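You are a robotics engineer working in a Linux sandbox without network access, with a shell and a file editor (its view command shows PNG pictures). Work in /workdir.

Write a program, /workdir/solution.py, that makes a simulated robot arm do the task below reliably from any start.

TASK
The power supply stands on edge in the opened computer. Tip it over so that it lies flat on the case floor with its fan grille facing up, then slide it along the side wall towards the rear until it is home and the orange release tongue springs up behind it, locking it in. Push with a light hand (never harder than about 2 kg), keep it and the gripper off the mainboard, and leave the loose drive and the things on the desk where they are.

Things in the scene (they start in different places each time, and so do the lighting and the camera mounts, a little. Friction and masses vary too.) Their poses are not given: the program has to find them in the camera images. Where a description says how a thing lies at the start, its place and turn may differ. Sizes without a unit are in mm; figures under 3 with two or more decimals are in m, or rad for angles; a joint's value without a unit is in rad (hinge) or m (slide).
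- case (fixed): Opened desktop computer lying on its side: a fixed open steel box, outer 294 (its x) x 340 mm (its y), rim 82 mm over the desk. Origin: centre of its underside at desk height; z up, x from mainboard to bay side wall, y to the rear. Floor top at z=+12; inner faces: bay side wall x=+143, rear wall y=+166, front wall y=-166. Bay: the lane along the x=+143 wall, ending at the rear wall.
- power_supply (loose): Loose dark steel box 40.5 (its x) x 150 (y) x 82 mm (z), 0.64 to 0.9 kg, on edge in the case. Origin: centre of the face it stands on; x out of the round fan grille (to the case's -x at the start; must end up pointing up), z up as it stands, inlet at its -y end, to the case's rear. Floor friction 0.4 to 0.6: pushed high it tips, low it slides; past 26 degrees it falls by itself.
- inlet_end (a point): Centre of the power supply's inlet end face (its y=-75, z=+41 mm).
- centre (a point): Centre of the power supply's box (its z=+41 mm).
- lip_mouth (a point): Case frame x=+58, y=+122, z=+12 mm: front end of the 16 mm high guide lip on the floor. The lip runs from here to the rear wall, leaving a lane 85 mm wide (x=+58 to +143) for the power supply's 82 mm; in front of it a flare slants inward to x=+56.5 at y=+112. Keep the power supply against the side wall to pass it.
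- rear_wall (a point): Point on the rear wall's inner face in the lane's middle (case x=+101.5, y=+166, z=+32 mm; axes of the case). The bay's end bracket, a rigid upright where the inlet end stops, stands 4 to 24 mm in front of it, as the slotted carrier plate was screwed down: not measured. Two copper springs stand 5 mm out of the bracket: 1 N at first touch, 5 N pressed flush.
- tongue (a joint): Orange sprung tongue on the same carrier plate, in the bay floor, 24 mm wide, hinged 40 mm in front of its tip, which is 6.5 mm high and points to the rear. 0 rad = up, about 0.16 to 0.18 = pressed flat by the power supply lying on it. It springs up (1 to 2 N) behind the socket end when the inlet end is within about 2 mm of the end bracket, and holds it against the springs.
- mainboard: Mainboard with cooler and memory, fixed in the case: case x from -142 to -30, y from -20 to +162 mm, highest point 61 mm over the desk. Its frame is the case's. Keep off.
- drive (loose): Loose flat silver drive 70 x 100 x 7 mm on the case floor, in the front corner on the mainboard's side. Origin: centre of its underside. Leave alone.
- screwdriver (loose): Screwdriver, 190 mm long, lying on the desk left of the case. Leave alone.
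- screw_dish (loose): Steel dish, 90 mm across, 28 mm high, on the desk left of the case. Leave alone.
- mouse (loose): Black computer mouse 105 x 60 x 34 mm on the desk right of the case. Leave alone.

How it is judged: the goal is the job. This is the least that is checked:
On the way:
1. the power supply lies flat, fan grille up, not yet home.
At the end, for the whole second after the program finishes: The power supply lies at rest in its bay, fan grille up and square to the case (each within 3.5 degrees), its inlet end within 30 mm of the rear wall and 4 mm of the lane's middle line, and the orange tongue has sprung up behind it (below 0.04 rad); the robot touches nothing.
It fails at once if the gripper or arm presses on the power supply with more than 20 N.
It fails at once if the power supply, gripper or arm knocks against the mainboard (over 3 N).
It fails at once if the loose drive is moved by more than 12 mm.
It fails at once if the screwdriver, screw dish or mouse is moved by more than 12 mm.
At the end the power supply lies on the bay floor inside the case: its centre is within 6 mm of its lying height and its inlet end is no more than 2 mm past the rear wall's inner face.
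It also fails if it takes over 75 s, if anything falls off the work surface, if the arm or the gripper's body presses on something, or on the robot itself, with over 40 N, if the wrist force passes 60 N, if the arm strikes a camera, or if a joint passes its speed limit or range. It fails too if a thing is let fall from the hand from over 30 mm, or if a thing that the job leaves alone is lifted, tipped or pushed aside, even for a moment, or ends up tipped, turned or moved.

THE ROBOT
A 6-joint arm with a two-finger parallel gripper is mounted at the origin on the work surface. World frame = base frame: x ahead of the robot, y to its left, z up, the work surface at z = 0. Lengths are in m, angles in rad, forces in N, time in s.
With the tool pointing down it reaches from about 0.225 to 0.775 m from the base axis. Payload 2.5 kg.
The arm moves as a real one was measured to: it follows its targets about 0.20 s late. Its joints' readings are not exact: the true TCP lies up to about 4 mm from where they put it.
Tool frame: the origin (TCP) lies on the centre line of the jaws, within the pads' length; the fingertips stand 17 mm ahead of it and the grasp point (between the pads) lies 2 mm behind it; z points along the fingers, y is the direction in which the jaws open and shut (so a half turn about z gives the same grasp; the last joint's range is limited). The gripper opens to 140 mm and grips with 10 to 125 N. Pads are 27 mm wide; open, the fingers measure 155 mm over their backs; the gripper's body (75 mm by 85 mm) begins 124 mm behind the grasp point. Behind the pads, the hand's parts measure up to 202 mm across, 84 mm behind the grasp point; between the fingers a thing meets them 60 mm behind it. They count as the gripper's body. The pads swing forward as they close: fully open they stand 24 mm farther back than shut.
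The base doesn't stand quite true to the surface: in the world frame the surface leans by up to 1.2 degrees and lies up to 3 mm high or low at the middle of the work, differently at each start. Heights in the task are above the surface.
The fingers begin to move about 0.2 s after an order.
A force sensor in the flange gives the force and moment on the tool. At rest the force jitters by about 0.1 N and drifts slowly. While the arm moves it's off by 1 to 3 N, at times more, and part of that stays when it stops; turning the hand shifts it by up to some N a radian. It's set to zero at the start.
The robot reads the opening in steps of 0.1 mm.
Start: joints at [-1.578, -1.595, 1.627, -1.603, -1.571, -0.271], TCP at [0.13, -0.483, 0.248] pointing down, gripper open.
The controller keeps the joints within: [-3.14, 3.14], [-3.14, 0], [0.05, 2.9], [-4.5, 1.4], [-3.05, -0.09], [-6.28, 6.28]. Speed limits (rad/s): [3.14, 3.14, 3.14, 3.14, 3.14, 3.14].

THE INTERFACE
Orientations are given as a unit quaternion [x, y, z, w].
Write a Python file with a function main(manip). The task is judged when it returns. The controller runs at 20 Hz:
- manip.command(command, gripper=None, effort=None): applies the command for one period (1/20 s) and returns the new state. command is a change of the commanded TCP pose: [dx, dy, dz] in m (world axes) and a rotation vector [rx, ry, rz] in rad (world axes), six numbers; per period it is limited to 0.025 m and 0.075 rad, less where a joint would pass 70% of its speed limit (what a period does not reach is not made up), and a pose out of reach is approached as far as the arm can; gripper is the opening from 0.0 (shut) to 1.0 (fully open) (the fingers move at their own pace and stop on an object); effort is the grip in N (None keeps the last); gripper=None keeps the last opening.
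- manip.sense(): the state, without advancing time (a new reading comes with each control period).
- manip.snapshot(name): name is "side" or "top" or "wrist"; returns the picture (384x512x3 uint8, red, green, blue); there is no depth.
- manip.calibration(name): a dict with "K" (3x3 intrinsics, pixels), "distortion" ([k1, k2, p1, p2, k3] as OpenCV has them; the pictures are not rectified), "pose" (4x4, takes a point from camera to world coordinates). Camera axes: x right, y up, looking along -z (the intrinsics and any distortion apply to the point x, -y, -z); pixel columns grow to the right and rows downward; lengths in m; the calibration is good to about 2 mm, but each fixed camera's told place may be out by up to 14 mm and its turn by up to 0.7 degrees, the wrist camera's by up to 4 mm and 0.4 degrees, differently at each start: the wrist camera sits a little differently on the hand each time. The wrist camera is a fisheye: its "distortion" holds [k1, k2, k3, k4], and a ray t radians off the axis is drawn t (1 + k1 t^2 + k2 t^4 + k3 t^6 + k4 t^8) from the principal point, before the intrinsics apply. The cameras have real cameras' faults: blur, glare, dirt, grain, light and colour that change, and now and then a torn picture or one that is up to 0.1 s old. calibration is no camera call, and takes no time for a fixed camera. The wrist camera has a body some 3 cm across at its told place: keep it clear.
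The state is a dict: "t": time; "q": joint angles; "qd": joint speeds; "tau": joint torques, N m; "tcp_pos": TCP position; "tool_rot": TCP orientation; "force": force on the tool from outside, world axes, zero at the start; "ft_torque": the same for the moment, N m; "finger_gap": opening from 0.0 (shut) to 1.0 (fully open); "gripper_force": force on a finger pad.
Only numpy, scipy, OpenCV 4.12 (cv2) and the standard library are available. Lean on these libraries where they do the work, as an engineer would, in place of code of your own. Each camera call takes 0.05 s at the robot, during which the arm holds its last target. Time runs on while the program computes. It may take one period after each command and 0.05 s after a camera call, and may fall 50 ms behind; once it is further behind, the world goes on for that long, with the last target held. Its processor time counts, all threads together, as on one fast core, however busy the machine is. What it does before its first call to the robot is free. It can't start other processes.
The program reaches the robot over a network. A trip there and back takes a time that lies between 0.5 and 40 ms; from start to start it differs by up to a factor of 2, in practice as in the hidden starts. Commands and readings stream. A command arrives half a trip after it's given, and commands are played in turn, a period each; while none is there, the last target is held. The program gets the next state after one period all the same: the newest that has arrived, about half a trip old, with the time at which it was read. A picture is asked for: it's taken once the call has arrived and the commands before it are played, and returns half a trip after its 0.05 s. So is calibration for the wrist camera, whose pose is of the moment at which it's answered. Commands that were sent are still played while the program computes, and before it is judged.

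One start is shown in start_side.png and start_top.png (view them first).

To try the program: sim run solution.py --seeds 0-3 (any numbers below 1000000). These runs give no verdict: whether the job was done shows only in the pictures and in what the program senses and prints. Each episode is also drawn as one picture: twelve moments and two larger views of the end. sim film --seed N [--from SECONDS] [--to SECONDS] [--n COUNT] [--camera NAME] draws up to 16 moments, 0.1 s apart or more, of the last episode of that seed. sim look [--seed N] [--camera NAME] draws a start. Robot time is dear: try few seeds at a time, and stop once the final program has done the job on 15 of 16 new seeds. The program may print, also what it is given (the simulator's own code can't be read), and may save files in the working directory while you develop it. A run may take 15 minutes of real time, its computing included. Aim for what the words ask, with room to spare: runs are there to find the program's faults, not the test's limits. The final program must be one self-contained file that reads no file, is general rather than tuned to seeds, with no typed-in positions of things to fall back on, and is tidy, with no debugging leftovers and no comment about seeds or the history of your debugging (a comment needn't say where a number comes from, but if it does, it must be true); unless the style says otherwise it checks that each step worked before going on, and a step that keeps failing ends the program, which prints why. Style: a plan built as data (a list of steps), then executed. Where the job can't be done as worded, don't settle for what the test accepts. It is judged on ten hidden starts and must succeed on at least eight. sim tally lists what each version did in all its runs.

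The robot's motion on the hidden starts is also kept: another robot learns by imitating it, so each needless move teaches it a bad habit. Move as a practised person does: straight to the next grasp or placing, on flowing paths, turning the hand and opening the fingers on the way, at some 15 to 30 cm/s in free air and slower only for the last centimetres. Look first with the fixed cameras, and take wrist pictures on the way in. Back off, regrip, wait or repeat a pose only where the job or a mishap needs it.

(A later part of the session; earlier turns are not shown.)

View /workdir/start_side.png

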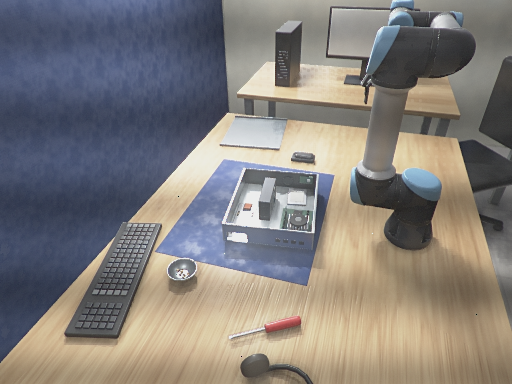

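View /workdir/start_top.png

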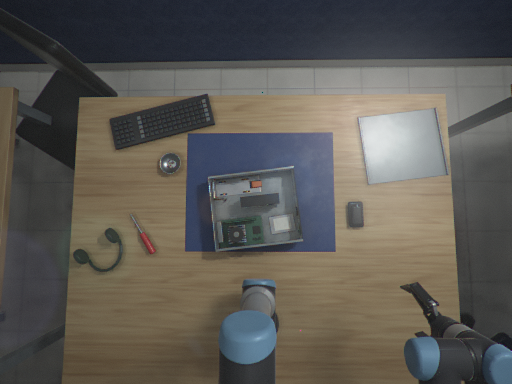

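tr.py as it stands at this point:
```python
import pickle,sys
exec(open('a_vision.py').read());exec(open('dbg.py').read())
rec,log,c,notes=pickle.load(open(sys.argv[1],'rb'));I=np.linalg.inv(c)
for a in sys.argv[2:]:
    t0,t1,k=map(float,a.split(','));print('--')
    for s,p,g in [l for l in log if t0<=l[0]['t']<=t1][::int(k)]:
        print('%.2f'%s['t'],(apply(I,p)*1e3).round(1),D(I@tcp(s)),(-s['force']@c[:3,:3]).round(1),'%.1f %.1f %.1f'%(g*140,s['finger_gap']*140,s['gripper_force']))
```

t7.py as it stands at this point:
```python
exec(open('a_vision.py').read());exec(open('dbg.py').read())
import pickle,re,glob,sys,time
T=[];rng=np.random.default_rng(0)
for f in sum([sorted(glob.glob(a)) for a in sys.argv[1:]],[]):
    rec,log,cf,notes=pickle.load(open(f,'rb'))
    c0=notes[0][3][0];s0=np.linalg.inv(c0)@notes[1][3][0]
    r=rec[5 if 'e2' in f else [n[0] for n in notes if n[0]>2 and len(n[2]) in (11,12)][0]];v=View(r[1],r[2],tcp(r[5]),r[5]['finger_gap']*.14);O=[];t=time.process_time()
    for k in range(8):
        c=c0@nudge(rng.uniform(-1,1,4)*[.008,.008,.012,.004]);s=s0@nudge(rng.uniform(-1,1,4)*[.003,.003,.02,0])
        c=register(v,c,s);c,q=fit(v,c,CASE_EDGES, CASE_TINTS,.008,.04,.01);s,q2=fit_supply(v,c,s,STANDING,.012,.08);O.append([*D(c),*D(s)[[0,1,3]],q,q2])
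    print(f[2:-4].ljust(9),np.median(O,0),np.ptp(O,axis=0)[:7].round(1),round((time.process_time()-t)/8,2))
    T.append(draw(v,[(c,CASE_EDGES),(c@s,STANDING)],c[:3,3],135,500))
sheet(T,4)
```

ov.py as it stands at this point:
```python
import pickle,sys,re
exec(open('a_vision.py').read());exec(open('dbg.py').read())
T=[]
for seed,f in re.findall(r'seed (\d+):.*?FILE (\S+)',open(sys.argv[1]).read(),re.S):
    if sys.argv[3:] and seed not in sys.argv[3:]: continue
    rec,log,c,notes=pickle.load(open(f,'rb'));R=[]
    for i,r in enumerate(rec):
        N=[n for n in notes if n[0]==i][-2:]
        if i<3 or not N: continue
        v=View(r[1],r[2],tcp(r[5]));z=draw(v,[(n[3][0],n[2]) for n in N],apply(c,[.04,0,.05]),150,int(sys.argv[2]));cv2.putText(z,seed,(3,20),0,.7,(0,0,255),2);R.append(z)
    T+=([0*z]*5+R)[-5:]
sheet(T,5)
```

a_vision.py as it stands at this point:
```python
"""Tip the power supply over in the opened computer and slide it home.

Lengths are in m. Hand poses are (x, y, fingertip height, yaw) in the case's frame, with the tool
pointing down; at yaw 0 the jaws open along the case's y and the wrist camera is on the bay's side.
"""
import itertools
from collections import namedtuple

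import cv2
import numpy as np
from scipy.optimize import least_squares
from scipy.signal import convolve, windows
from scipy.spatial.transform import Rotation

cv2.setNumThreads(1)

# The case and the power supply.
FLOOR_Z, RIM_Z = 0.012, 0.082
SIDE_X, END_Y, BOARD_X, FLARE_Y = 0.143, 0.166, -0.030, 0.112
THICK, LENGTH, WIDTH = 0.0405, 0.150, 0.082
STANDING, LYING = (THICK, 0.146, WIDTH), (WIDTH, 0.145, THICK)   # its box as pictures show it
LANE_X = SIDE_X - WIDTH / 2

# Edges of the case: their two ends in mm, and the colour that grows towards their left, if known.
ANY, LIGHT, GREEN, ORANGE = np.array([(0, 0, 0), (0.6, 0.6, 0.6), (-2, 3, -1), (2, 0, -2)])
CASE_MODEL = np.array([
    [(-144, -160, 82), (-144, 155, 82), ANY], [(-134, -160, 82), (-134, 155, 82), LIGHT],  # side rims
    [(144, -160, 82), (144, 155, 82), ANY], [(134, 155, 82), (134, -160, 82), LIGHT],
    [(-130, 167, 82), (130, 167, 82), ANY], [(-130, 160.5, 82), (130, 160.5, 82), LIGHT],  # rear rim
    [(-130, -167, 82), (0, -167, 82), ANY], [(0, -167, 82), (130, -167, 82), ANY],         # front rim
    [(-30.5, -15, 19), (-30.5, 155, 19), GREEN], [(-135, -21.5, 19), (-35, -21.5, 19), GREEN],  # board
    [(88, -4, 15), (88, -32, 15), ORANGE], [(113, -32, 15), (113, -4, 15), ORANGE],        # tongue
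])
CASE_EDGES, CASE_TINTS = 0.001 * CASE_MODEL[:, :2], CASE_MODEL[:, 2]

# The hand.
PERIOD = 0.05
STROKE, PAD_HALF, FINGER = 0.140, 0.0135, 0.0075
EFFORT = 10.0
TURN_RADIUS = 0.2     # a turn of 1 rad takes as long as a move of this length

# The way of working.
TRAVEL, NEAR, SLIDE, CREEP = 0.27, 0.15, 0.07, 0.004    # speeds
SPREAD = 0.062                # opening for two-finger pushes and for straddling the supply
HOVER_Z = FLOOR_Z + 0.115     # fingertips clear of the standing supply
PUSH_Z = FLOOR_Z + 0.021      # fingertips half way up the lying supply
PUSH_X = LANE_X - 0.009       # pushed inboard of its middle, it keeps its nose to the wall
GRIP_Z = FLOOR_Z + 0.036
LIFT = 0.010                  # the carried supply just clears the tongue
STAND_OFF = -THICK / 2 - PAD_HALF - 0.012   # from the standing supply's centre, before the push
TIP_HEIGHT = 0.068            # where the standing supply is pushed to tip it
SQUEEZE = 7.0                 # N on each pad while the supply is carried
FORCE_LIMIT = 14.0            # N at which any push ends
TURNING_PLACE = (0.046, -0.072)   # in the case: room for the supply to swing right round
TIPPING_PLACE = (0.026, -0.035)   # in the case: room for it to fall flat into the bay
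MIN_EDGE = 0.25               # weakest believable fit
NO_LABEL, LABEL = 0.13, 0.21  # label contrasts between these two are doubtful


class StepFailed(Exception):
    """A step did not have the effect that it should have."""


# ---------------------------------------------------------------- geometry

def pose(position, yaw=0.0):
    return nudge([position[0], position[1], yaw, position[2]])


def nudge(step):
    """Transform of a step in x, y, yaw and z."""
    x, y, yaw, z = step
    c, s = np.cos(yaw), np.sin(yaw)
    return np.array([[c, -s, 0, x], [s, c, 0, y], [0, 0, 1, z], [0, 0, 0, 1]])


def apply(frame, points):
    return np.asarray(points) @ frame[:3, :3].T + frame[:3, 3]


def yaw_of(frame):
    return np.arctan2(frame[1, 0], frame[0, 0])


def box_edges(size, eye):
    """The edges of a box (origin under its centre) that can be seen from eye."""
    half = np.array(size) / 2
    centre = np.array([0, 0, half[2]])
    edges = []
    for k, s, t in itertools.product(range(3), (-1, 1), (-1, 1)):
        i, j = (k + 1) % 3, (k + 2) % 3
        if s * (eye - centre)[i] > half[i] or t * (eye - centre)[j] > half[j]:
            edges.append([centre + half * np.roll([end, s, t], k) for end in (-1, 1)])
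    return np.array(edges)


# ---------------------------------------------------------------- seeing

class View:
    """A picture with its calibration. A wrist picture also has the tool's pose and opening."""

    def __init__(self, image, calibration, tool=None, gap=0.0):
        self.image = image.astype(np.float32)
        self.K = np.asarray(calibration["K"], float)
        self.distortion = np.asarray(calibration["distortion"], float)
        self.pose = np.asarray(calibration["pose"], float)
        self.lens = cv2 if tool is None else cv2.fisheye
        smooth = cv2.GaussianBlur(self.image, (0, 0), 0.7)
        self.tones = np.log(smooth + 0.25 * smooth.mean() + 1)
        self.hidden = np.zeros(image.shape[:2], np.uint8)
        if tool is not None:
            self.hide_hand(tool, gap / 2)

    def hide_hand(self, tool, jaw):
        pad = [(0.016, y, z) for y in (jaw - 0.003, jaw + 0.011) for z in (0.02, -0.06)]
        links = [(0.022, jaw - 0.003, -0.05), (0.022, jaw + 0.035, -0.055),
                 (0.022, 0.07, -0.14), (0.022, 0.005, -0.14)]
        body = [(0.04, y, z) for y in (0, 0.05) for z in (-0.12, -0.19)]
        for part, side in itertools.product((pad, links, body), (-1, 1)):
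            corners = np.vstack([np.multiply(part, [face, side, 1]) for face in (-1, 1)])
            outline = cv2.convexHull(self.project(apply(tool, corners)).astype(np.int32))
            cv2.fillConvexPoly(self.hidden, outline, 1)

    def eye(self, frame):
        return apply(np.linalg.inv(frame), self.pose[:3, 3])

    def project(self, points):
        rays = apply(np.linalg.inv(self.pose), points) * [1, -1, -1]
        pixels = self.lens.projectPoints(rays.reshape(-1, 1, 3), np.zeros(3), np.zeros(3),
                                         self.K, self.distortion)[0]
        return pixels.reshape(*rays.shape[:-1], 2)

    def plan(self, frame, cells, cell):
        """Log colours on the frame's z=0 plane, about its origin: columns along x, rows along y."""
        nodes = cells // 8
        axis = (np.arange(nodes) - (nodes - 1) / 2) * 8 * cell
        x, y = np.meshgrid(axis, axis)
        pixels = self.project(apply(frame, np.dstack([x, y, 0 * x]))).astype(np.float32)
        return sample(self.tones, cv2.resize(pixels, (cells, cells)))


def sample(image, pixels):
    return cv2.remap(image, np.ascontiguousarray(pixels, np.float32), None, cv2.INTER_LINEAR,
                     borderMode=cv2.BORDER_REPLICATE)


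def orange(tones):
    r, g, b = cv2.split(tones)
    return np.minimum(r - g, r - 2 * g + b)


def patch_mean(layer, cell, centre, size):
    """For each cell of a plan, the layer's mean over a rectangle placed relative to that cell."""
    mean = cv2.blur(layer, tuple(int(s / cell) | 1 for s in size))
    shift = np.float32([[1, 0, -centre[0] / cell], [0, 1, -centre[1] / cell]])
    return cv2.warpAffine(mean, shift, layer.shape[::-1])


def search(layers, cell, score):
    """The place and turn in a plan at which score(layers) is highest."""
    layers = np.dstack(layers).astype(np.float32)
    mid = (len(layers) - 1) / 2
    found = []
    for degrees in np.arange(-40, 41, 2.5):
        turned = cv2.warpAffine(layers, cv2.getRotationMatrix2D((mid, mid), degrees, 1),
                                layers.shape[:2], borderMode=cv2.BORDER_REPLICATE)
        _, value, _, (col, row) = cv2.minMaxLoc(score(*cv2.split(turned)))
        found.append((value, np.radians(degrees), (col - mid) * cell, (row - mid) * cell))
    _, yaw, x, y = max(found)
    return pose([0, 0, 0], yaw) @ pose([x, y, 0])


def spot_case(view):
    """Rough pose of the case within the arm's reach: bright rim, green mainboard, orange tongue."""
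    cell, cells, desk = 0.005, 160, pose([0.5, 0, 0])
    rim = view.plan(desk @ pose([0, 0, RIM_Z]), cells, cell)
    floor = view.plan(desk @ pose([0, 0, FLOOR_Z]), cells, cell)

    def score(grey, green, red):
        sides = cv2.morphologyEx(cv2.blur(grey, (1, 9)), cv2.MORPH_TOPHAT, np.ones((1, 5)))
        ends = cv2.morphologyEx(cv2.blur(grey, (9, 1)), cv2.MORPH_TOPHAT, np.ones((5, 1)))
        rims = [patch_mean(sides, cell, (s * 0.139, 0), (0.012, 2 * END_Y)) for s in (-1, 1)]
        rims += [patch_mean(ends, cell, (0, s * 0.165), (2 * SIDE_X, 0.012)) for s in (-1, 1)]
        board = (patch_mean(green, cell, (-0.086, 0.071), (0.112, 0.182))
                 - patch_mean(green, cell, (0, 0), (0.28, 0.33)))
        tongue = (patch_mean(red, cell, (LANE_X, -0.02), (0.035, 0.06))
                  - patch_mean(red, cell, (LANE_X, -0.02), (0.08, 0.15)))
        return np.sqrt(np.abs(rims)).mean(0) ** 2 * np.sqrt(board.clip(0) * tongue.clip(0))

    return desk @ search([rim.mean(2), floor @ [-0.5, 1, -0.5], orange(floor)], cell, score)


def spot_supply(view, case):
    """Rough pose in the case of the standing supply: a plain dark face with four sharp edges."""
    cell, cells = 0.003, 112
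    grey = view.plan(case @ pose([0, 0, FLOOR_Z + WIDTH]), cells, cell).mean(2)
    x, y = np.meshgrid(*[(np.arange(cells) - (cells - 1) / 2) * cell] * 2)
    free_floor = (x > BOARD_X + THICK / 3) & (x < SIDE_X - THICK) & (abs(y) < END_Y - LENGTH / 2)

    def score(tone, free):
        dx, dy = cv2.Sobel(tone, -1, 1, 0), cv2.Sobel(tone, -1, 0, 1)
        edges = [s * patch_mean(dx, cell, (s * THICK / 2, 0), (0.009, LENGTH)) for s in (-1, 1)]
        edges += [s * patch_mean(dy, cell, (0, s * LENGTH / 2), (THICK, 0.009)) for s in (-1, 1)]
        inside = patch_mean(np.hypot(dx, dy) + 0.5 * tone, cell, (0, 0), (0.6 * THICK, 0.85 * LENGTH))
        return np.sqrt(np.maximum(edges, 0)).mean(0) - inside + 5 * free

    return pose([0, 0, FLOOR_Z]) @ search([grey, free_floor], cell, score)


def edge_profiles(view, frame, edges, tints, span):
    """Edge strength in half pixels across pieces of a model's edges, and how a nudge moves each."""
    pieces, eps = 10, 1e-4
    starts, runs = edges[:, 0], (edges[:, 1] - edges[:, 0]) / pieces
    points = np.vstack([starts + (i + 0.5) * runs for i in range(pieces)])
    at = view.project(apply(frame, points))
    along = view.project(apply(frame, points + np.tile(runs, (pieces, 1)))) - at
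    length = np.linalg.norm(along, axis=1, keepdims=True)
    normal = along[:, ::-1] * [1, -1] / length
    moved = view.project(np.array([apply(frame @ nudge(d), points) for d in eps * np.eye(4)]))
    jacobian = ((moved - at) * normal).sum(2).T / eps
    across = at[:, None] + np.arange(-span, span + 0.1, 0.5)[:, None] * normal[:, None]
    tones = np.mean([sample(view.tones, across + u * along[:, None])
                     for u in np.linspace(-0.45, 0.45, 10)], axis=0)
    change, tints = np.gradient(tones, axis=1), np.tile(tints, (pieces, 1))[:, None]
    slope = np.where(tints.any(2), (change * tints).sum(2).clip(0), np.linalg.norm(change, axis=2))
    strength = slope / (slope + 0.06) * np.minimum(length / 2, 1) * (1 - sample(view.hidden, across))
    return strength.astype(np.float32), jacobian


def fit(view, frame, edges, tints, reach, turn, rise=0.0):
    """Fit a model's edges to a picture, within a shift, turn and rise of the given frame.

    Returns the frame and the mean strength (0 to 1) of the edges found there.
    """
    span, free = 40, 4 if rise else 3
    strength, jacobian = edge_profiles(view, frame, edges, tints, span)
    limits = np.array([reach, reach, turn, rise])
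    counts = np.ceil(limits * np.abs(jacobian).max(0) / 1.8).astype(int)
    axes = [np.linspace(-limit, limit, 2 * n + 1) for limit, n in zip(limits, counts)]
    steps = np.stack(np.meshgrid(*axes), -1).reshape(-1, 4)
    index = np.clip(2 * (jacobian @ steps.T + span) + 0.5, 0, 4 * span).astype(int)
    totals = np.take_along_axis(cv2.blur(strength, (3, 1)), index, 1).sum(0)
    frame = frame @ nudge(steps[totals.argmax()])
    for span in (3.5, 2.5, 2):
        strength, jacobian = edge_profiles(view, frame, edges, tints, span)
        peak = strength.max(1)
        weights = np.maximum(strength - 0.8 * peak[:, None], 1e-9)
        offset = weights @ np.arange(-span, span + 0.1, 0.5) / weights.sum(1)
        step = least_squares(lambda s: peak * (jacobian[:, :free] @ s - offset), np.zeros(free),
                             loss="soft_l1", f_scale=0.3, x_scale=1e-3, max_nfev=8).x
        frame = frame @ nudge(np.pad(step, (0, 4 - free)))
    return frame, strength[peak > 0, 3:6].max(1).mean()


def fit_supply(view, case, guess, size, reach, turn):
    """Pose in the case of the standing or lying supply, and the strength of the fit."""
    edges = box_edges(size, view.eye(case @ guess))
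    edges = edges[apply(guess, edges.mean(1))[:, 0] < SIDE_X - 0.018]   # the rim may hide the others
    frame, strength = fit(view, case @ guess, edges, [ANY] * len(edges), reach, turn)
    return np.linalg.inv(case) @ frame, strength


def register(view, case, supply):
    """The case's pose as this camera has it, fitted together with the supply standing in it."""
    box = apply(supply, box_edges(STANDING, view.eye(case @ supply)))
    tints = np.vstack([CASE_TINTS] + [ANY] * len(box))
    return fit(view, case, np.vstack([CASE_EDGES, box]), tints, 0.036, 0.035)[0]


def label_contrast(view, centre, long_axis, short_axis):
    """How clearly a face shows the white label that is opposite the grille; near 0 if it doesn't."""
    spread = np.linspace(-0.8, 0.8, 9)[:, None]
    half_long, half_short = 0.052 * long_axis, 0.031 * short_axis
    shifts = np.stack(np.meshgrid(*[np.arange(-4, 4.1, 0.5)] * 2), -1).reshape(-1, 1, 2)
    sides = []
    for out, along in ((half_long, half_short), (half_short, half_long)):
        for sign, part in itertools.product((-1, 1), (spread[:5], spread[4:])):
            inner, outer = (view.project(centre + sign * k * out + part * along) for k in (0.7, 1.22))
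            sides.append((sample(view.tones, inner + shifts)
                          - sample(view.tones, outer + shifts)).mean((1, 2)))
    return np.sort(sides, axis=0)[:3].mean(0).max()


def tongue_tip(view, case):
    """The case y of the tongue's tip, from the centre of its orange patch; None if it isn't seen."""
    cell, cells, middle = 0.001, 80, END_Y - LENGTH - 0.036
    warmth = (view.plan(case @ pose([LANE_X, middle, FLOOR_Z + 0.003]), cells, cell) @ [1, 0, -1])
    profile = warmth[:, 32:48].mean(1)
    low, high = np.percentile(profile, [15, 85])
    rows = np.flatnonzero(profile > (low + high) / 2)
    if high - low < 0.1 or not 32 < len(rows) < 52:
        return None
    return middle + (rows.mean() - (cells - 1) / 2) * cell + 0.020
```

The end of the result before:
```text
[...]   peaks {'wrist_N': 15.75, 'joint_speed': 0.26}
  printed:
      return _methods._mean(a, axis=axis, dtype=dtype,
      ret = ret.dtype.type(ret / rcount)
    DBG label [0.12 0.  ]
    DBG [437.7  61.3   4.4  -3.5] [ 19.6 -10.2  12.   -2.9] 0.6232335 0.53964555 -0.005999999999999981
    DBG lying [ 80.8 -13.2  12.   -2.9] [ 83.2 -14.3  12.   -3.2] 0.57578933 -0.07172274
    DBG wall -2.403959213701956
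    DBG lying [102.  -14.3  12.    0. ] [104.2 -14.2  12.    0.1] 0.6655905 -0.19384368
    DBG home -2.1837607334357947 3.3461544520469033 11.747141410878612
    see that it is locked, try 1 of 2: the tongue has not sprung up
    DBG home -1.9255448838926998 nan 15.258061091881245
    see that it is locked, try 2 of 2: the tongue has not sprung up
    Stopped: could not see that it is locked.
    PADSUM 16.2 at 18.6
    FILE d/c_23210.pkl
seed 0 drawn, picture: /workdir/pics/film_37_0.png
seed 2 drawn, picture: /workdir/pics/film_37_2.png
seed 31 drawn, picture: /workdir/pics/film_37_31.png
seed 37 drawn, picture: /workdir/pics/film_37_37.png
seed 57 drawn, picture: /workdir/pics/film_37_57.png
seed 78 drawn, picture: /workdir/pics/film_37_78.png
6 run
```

```bash
cd /workdir; python3 ov.py c.txt 400 0 37 78 57; python3 tr.py d/c_65809.pkl 5,9.2,4
```

View /workdir/z.png

```text
--
5.03 [  7.3 -73.8  61.4] [  7.2 -73.8  62.2 -94.8] [ 0.3  1.1 -0.2] 57.0 62.0 0.0
5.23 [  7.3 -73.8  62.4] [  7.3 -73.8  61.5 -94.8] [ 0.4  0.7 -0.6] 48.5 58.0 0.0
5.43 [  7.3 -73.8  63.3] [  7.3 -73.8  62.3 -94.8] [ 0.3  0.6 -0.3] 42.9 48.9 0.0
5.63 [  7.3 -73.8  63.8] [  7.3 -73.8  63.2 -94.8] [ 0.2  0.9 -0.1] 41.3 43.2 0.0
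5.83 [  7.3 -73.8  64.3] [  6.9 -73.7  63.5 -94.8] [2.3 0.9 1.2] 40.9 41.4 1.2
6.03 [  7.3 -73.8  64.7] [  6.8 -73.7  63.9 -94.8] [1.9 1.2 2.9] 40.6 41.0 1.9
6.23 [  7.3 -73.8  65.1] [  6.9 -73.7  64.3 -94.8] [0.1 0.9 5.4] 40.2 40.7 4.5
6.43 [  7.3 -73.8  65.3] [  6.9 -73.6  64.6 -94.8] [-0.3  0.9  6.9] 40.1 40.4 6.6
6.63 [  7.3 -73.8  66. ] [  6.8 -73.5  64.7 -94.8] [-0.9  0.8  8.5] 40.1 40.4 7.9
6.83 [  7.3 -73.8  71.2] [  6.7 -73.5  65.6 -94.8] [0.1 1.3 8.7] 40.1 40.4 6.7
7.03 [  7.3 -73.8  75.2] [  6.7 -73.5  70.  -94.8] [0.1 1.  8.2] 40.1 40.4 6.5
7.23 [  8.5 -71.5  75.2] [  6.8 -73.5  73.7 -94.8] [-0.   0.8  8.3] 40.1 40.2 6.4
7.43 [ 16.9 -55.1  75.2] [  8.4 -70.5  74.5 -94.4] [0.7 2.3 7.8] 40.1 40.2 6.6
7.63 [ 26.1 -37.4  75.2] [ 15.8 -56.6  74.7 -92.6] [0.7 1.4 6.7] 40.1 40.2 6.8
7.83 [ 28.  -33.8  75.2] [ 24.  -40.9  74.8 -90.5] [0.5 0.9 5.2] 40.1 40.2 6.9
8.03 [ 28.  -33.8  74. ] [ 27.  -35.   74.8 -89.8] [0.7 2.3 4.9] 40.1 40.2 7.0
8.23 [ 28.  -33.8  71.6] [ 27.6 -34.   73.7 -89.6] [0.4 2.2 4.8] 40.1 40.2 6.9
8.43 [ 28.  -33.8  69.3] [ 27.6 -33.8  71.5 -89.6] [0.2 1.9 4.9] 40.1 40.2 6.8
8.63 [ 28.  -33.8  67.8] [ 27.6 -33.8  69.2 -89.6] [0.6 1.7 4.9] 40.1 40.2 6.7
8.83 [ 27.7 -33.8  68.6] [ 27.7 -33.9  68.6 -89.6] [ 5.9  0.3 -8.6] 44.5 40.4 7.9
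9.03 [ 27.7 -33.8  68.6] [ 27.7 -33.8  68.5 -89.6] [ 0.4  0.7 -0.9] 62.0 43.8 0.0
```

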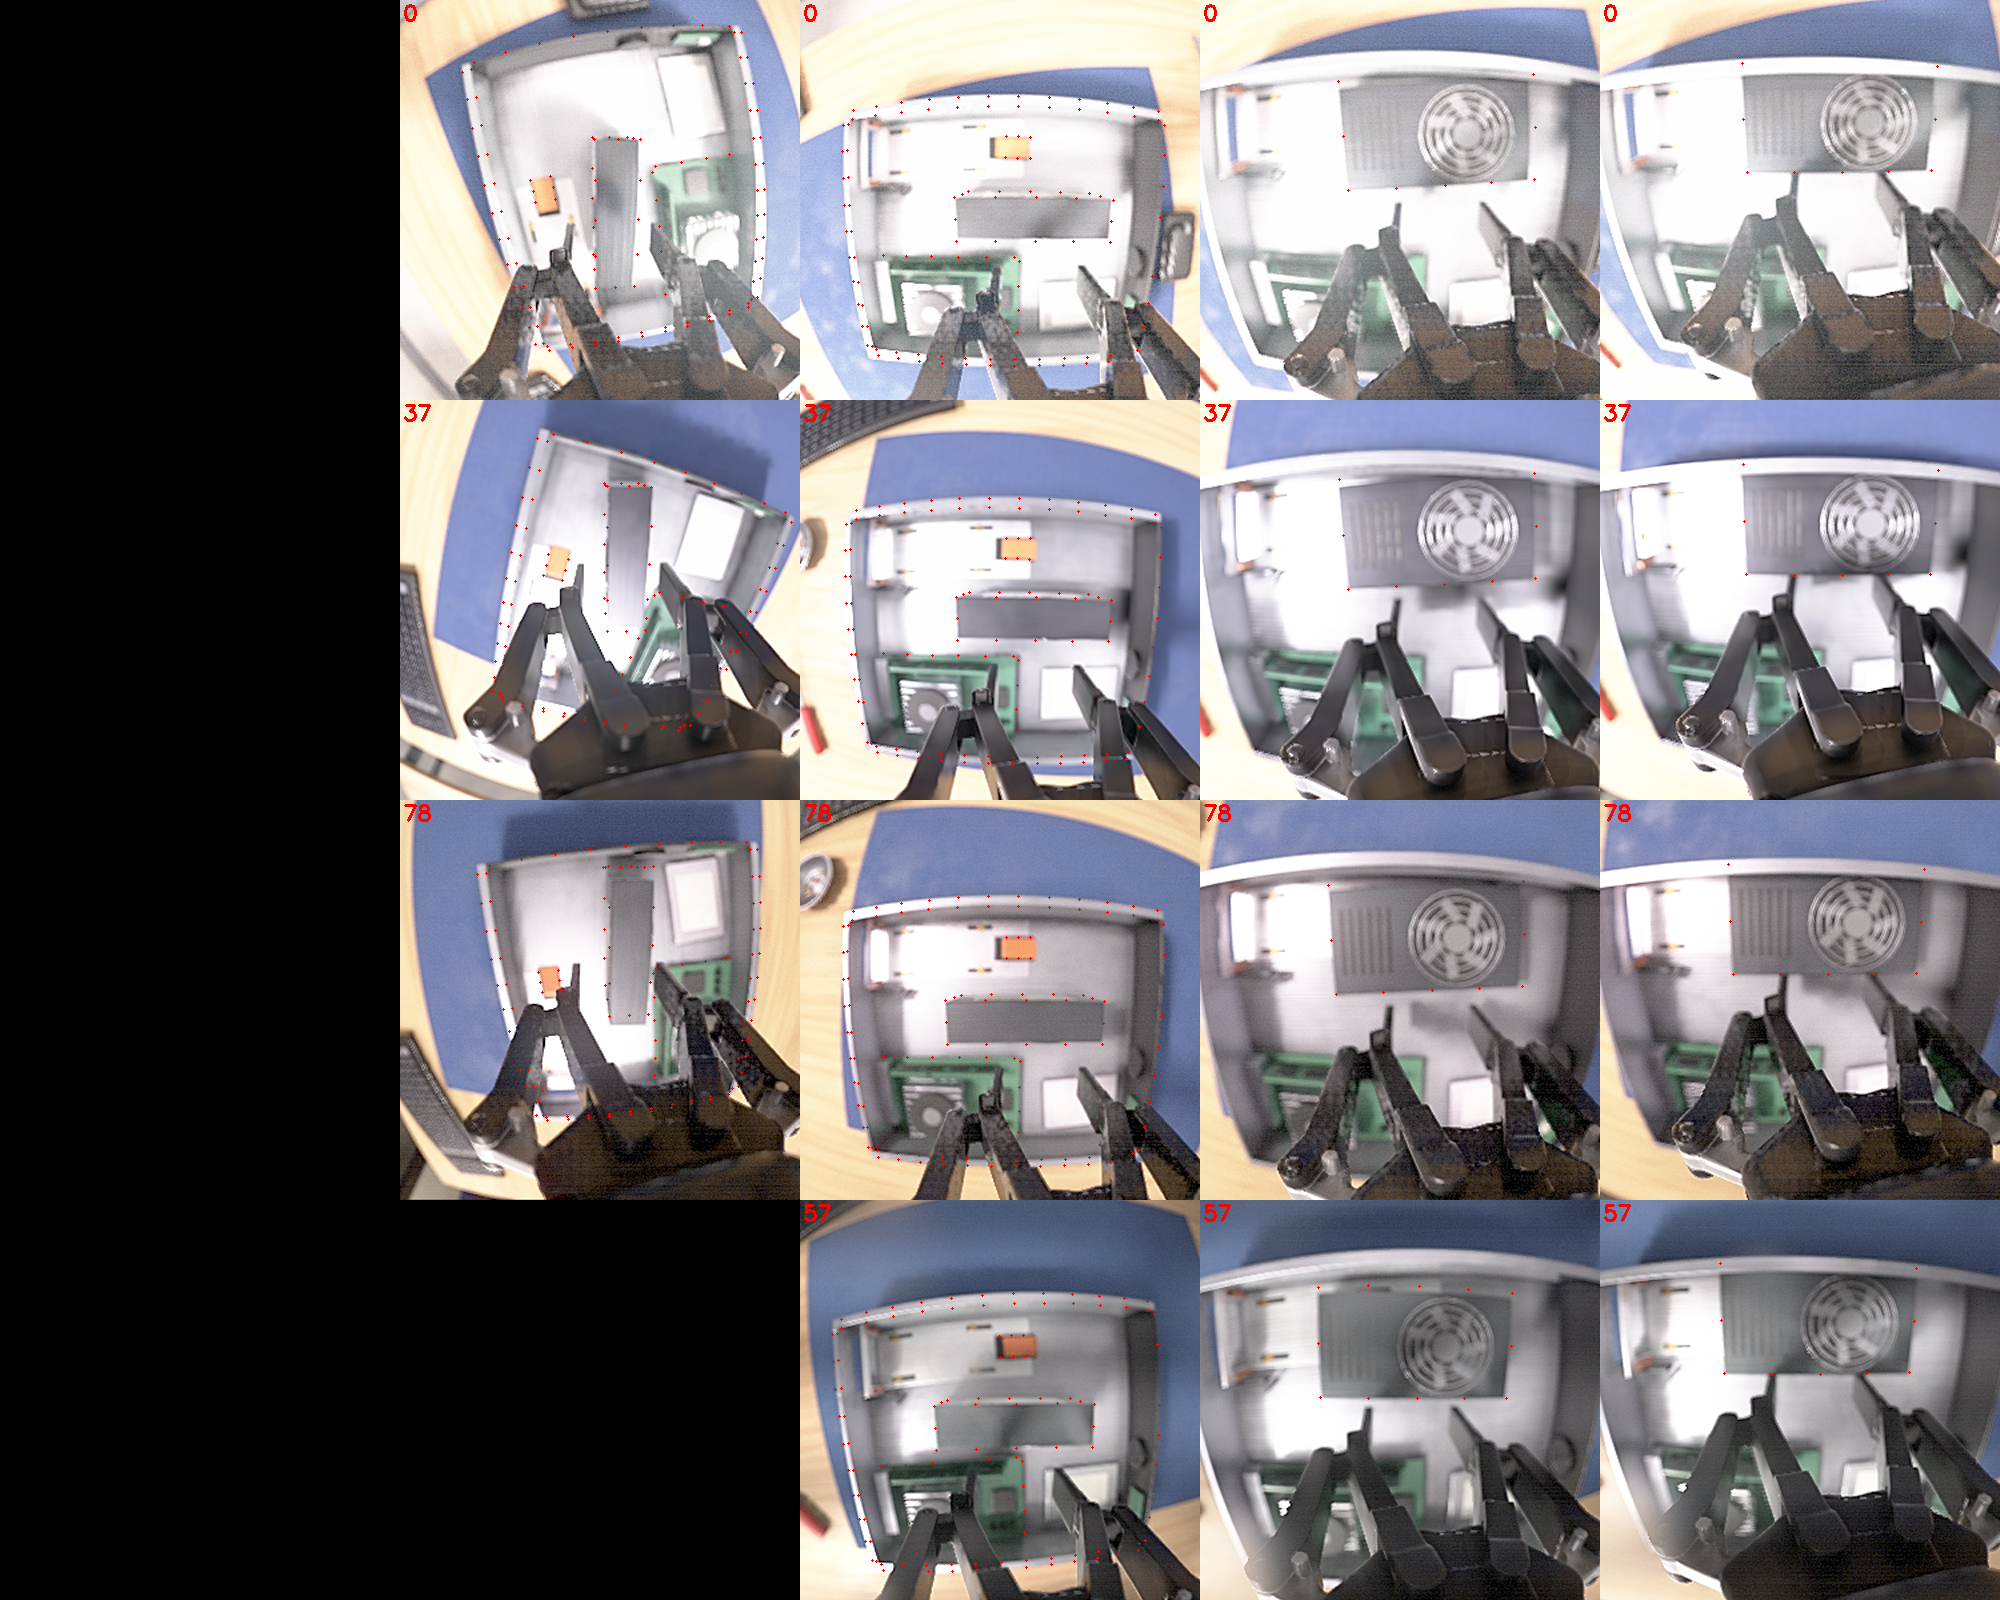

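```bash
cd /workdir; cat > fin.py <<'E'
import pickle,sys,re
exec(open('a_vision.py').read());exec(open('dbg.py').read())
T=[]
for seed,f in re.findall(r'seed (\d+):.*?FILE (\S+)',open(sys.argv[1]).read(),re.S):
    rec,log,c,notes=pickle.load(open(f,'rb'));r=rec[-1]
    v=View(r[1],r[2],tcp(r[5]));z=draw(v,[],apply(c,[.09,.05,.03]),80,400);cv2.putText(z,seed,(3,20),0,.7,(0,0,255),2);T.append(z)
    p=(v.plan(c@pose([LANE_X,-.02,.015]),80,.001)@[1,0,-1])[:,32:48].mean(1);print(seed,tongue_tip(v,c),p[::4].round(1))
sheet(T,4)
E
python3 fin.py c.txt
python3 - <<'E'
s=open('a_vision.py').read()
s=s.replace('''    return np.array(edges)
''','''    return np.array(edges + [edge for edge in edges if edge[0][2] > half[2]])
''').replace("that can be seen from eye.","that can be seen from eye; the top ones count twice.")
open('a_vision.py','w').write(s)
E
cp z.png z2.png; OMP_NUM_THREADS=1 python3 t7.py 'd/e2_*' 'd/a_*' 'd/c_*'
```

View /workdir/z2.png

```text
0 0.010000000000000018 [ 0.   0.   0.   0.   0.  -0.  -0.   0.1  0.3  0.3  0.4  0.5  0.5  0.6  0.6  0.6  0.6  0.2  0.  -0. ]
2 0.0030000000000000165 [ 0.   0.   0.   0.   0.   0.1  0.5  0.7  0.7  0.6  0.6  0.6  0.5  0.5  0.5  0.4  0.2  0.  -0.  -0. ]
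37 0.002000000000000019 [-0.  -0.  -0.  -0.   0.   0.3  0.5  0.5  0.6  0.7  0.7  0.7  0.7  0.7  0.7  0.6  0.1 -0.1 -0.1 -0.1]
78 1.734723475976807e-17 [0.  0.  0.  0.  0.1 0.4 0.8 0.8 0.8 0.8 0.8 0.8 0.8 0.8 0.7 0.4 0.  0.  0.  0. ]
31 -0.010999999999999982 [0.1 0.1 0.4 0.7 0.8 0.8 0.9 0.9 0.9 1.  1.  1.  0.6 0.1 0.  0.  0.  0.1 0.1 0.1]
57 None [-0.  -0.   0.1  0.5  0.7  0.7  0.6  0.5  0.4  0.3  0.2  0.2  0.2  0.1  0.  -0.  -0.  -0.  -0.  -0. ]
e2_12461  [486.9   17.7    4.3   -4.4   20.5  -54.5   -7.5    0.6    0.64] [0.  0.1 0.  0.  0.  0.1 0. ] 0.11
e2_23210  [437.8   61.7    4.9   -3.6   20.2  -10.3   -2.9    0.6    0.58] [0.  0.  0.  0.  0.  0.1 0.1] 0.08
e2_25455  [422.5   31.5    4.8    3.1   21.   -22.6   -5.7    0.58   0.59] [0. 0. 0. 0. 0. 0. 0.] 0.08
e2_2920   [510.3  -21.3    2.8  -10.5   28.8  -13.7    8.5    0.56   0.55] [0. 0. 0. 0. 0. 0. 0.] 0.08
e2_3098   [521.7   37.4   -0.6   -9.8   11.8  -30.1  -17.6    0.61   0.66] [0.1 0.  0.  0.1 0.  0.  0. ] 0.07
e2_31877  [ 442.7  -101.2     1.8    -4.1    23.5   -20.7   -11.2     0.74    0.69] [0.  0.  0.  0.1 0.  0.  0. ] 0.09
e2_4579   [488.6  167.5    0.3   -2.9   23.8  -15.5   -0.7    0.61   0.62] [0. 0. 0. 0. 0. 0. 0.] 0.09
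e2_58057  [609.55 -35.8   -3.4   10.3   17.6   -7.4    5.2    0.61   0.65] [0.1 0.  0.  0.  0.6 0.  0.4] 0.09
e2_86292  [455.7  -77.2   -0.8    0.7   28.7   -2.3   -8.1    0.54   0.66] [0.  0.  0.  0.  1.  0.1 0.1] 0.09
e2_86686  [450.4   60.     2.3   -9.4    7.2  -11.2    1.2    0.58   0.55] [0.  0.  0.  0.  0.1 0.  0. ] 0.08
e2_94737  [510.2   36.5    1.     3.1   25.3  -10.4  -28.9    0.54   0.41] [0.  0.  0.  0.  0.1 0.  0. ] 0.09
e2_9717   [556.2  119.6    3.6    0.4   34.5  -25.7   -9.4    0.58   0.6 ] [0.  0.  0.  0.  0.6 0.1 0.3] 0.1
a_12461   [489.25  18.05   5.8   -4.4   22.   -55.85  -8.2    0.61   0.52] [0.3 0.5 0.8 0.4 0.2 0.5 0.3] 0.15
a_37148   [584.3  -64.4    5.5  -10.8   25.6    7.9  -10.3    0.57   0.48] [0.  0.  0.  0.  0.  0.  0.1] 0.13
a_93783   [546.7   12.9   -1.4  -10.3   35.9  -21.   -14.3    0.65   0.61] [0.1 0.  0.  0.  0.  0.  0. ] 0.14
c_23210   [437.7   61.3    4.4   -3.5   19.8  -10.2   -2.6    0.62   0.58] [0.  0.  0.  0.  0.1 0.  0. ] 0.1
c_30342   [508.9   96.1    0.8    5.4   31.2  -67.6   14.8    0.6    0.51] [0.1 0.1 0.1 0.  0.2 0.  0.3] 0.12
c_37148   [584.4  -64.5    5.5  -10.8   25.8    8.   -10.     0.57   0.49] [0.  0.1 0.  0.  0.1 0.1 0.2] 0.1
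c_65809   [467.9   75.     1.8    8.4    7.1  -63.2   -6.6    0.66   0.42] [ 6.8 41.2  0.3  0.7  3.1 25.9  1.3] 0.14
c_86686   [450.2   59.9    2.4   -9.5    7.6  -11.2    1.1    0.55   0.53] [0. 0. 0. 0. 0. 0. 0.] 0.11
c_90742   [437.6  -83.7    0.5   -0.7    8.1   15.5    1.1    0.61   0.63] [0. 0. 0. 0. 0. 0. 0.] 0.14
```

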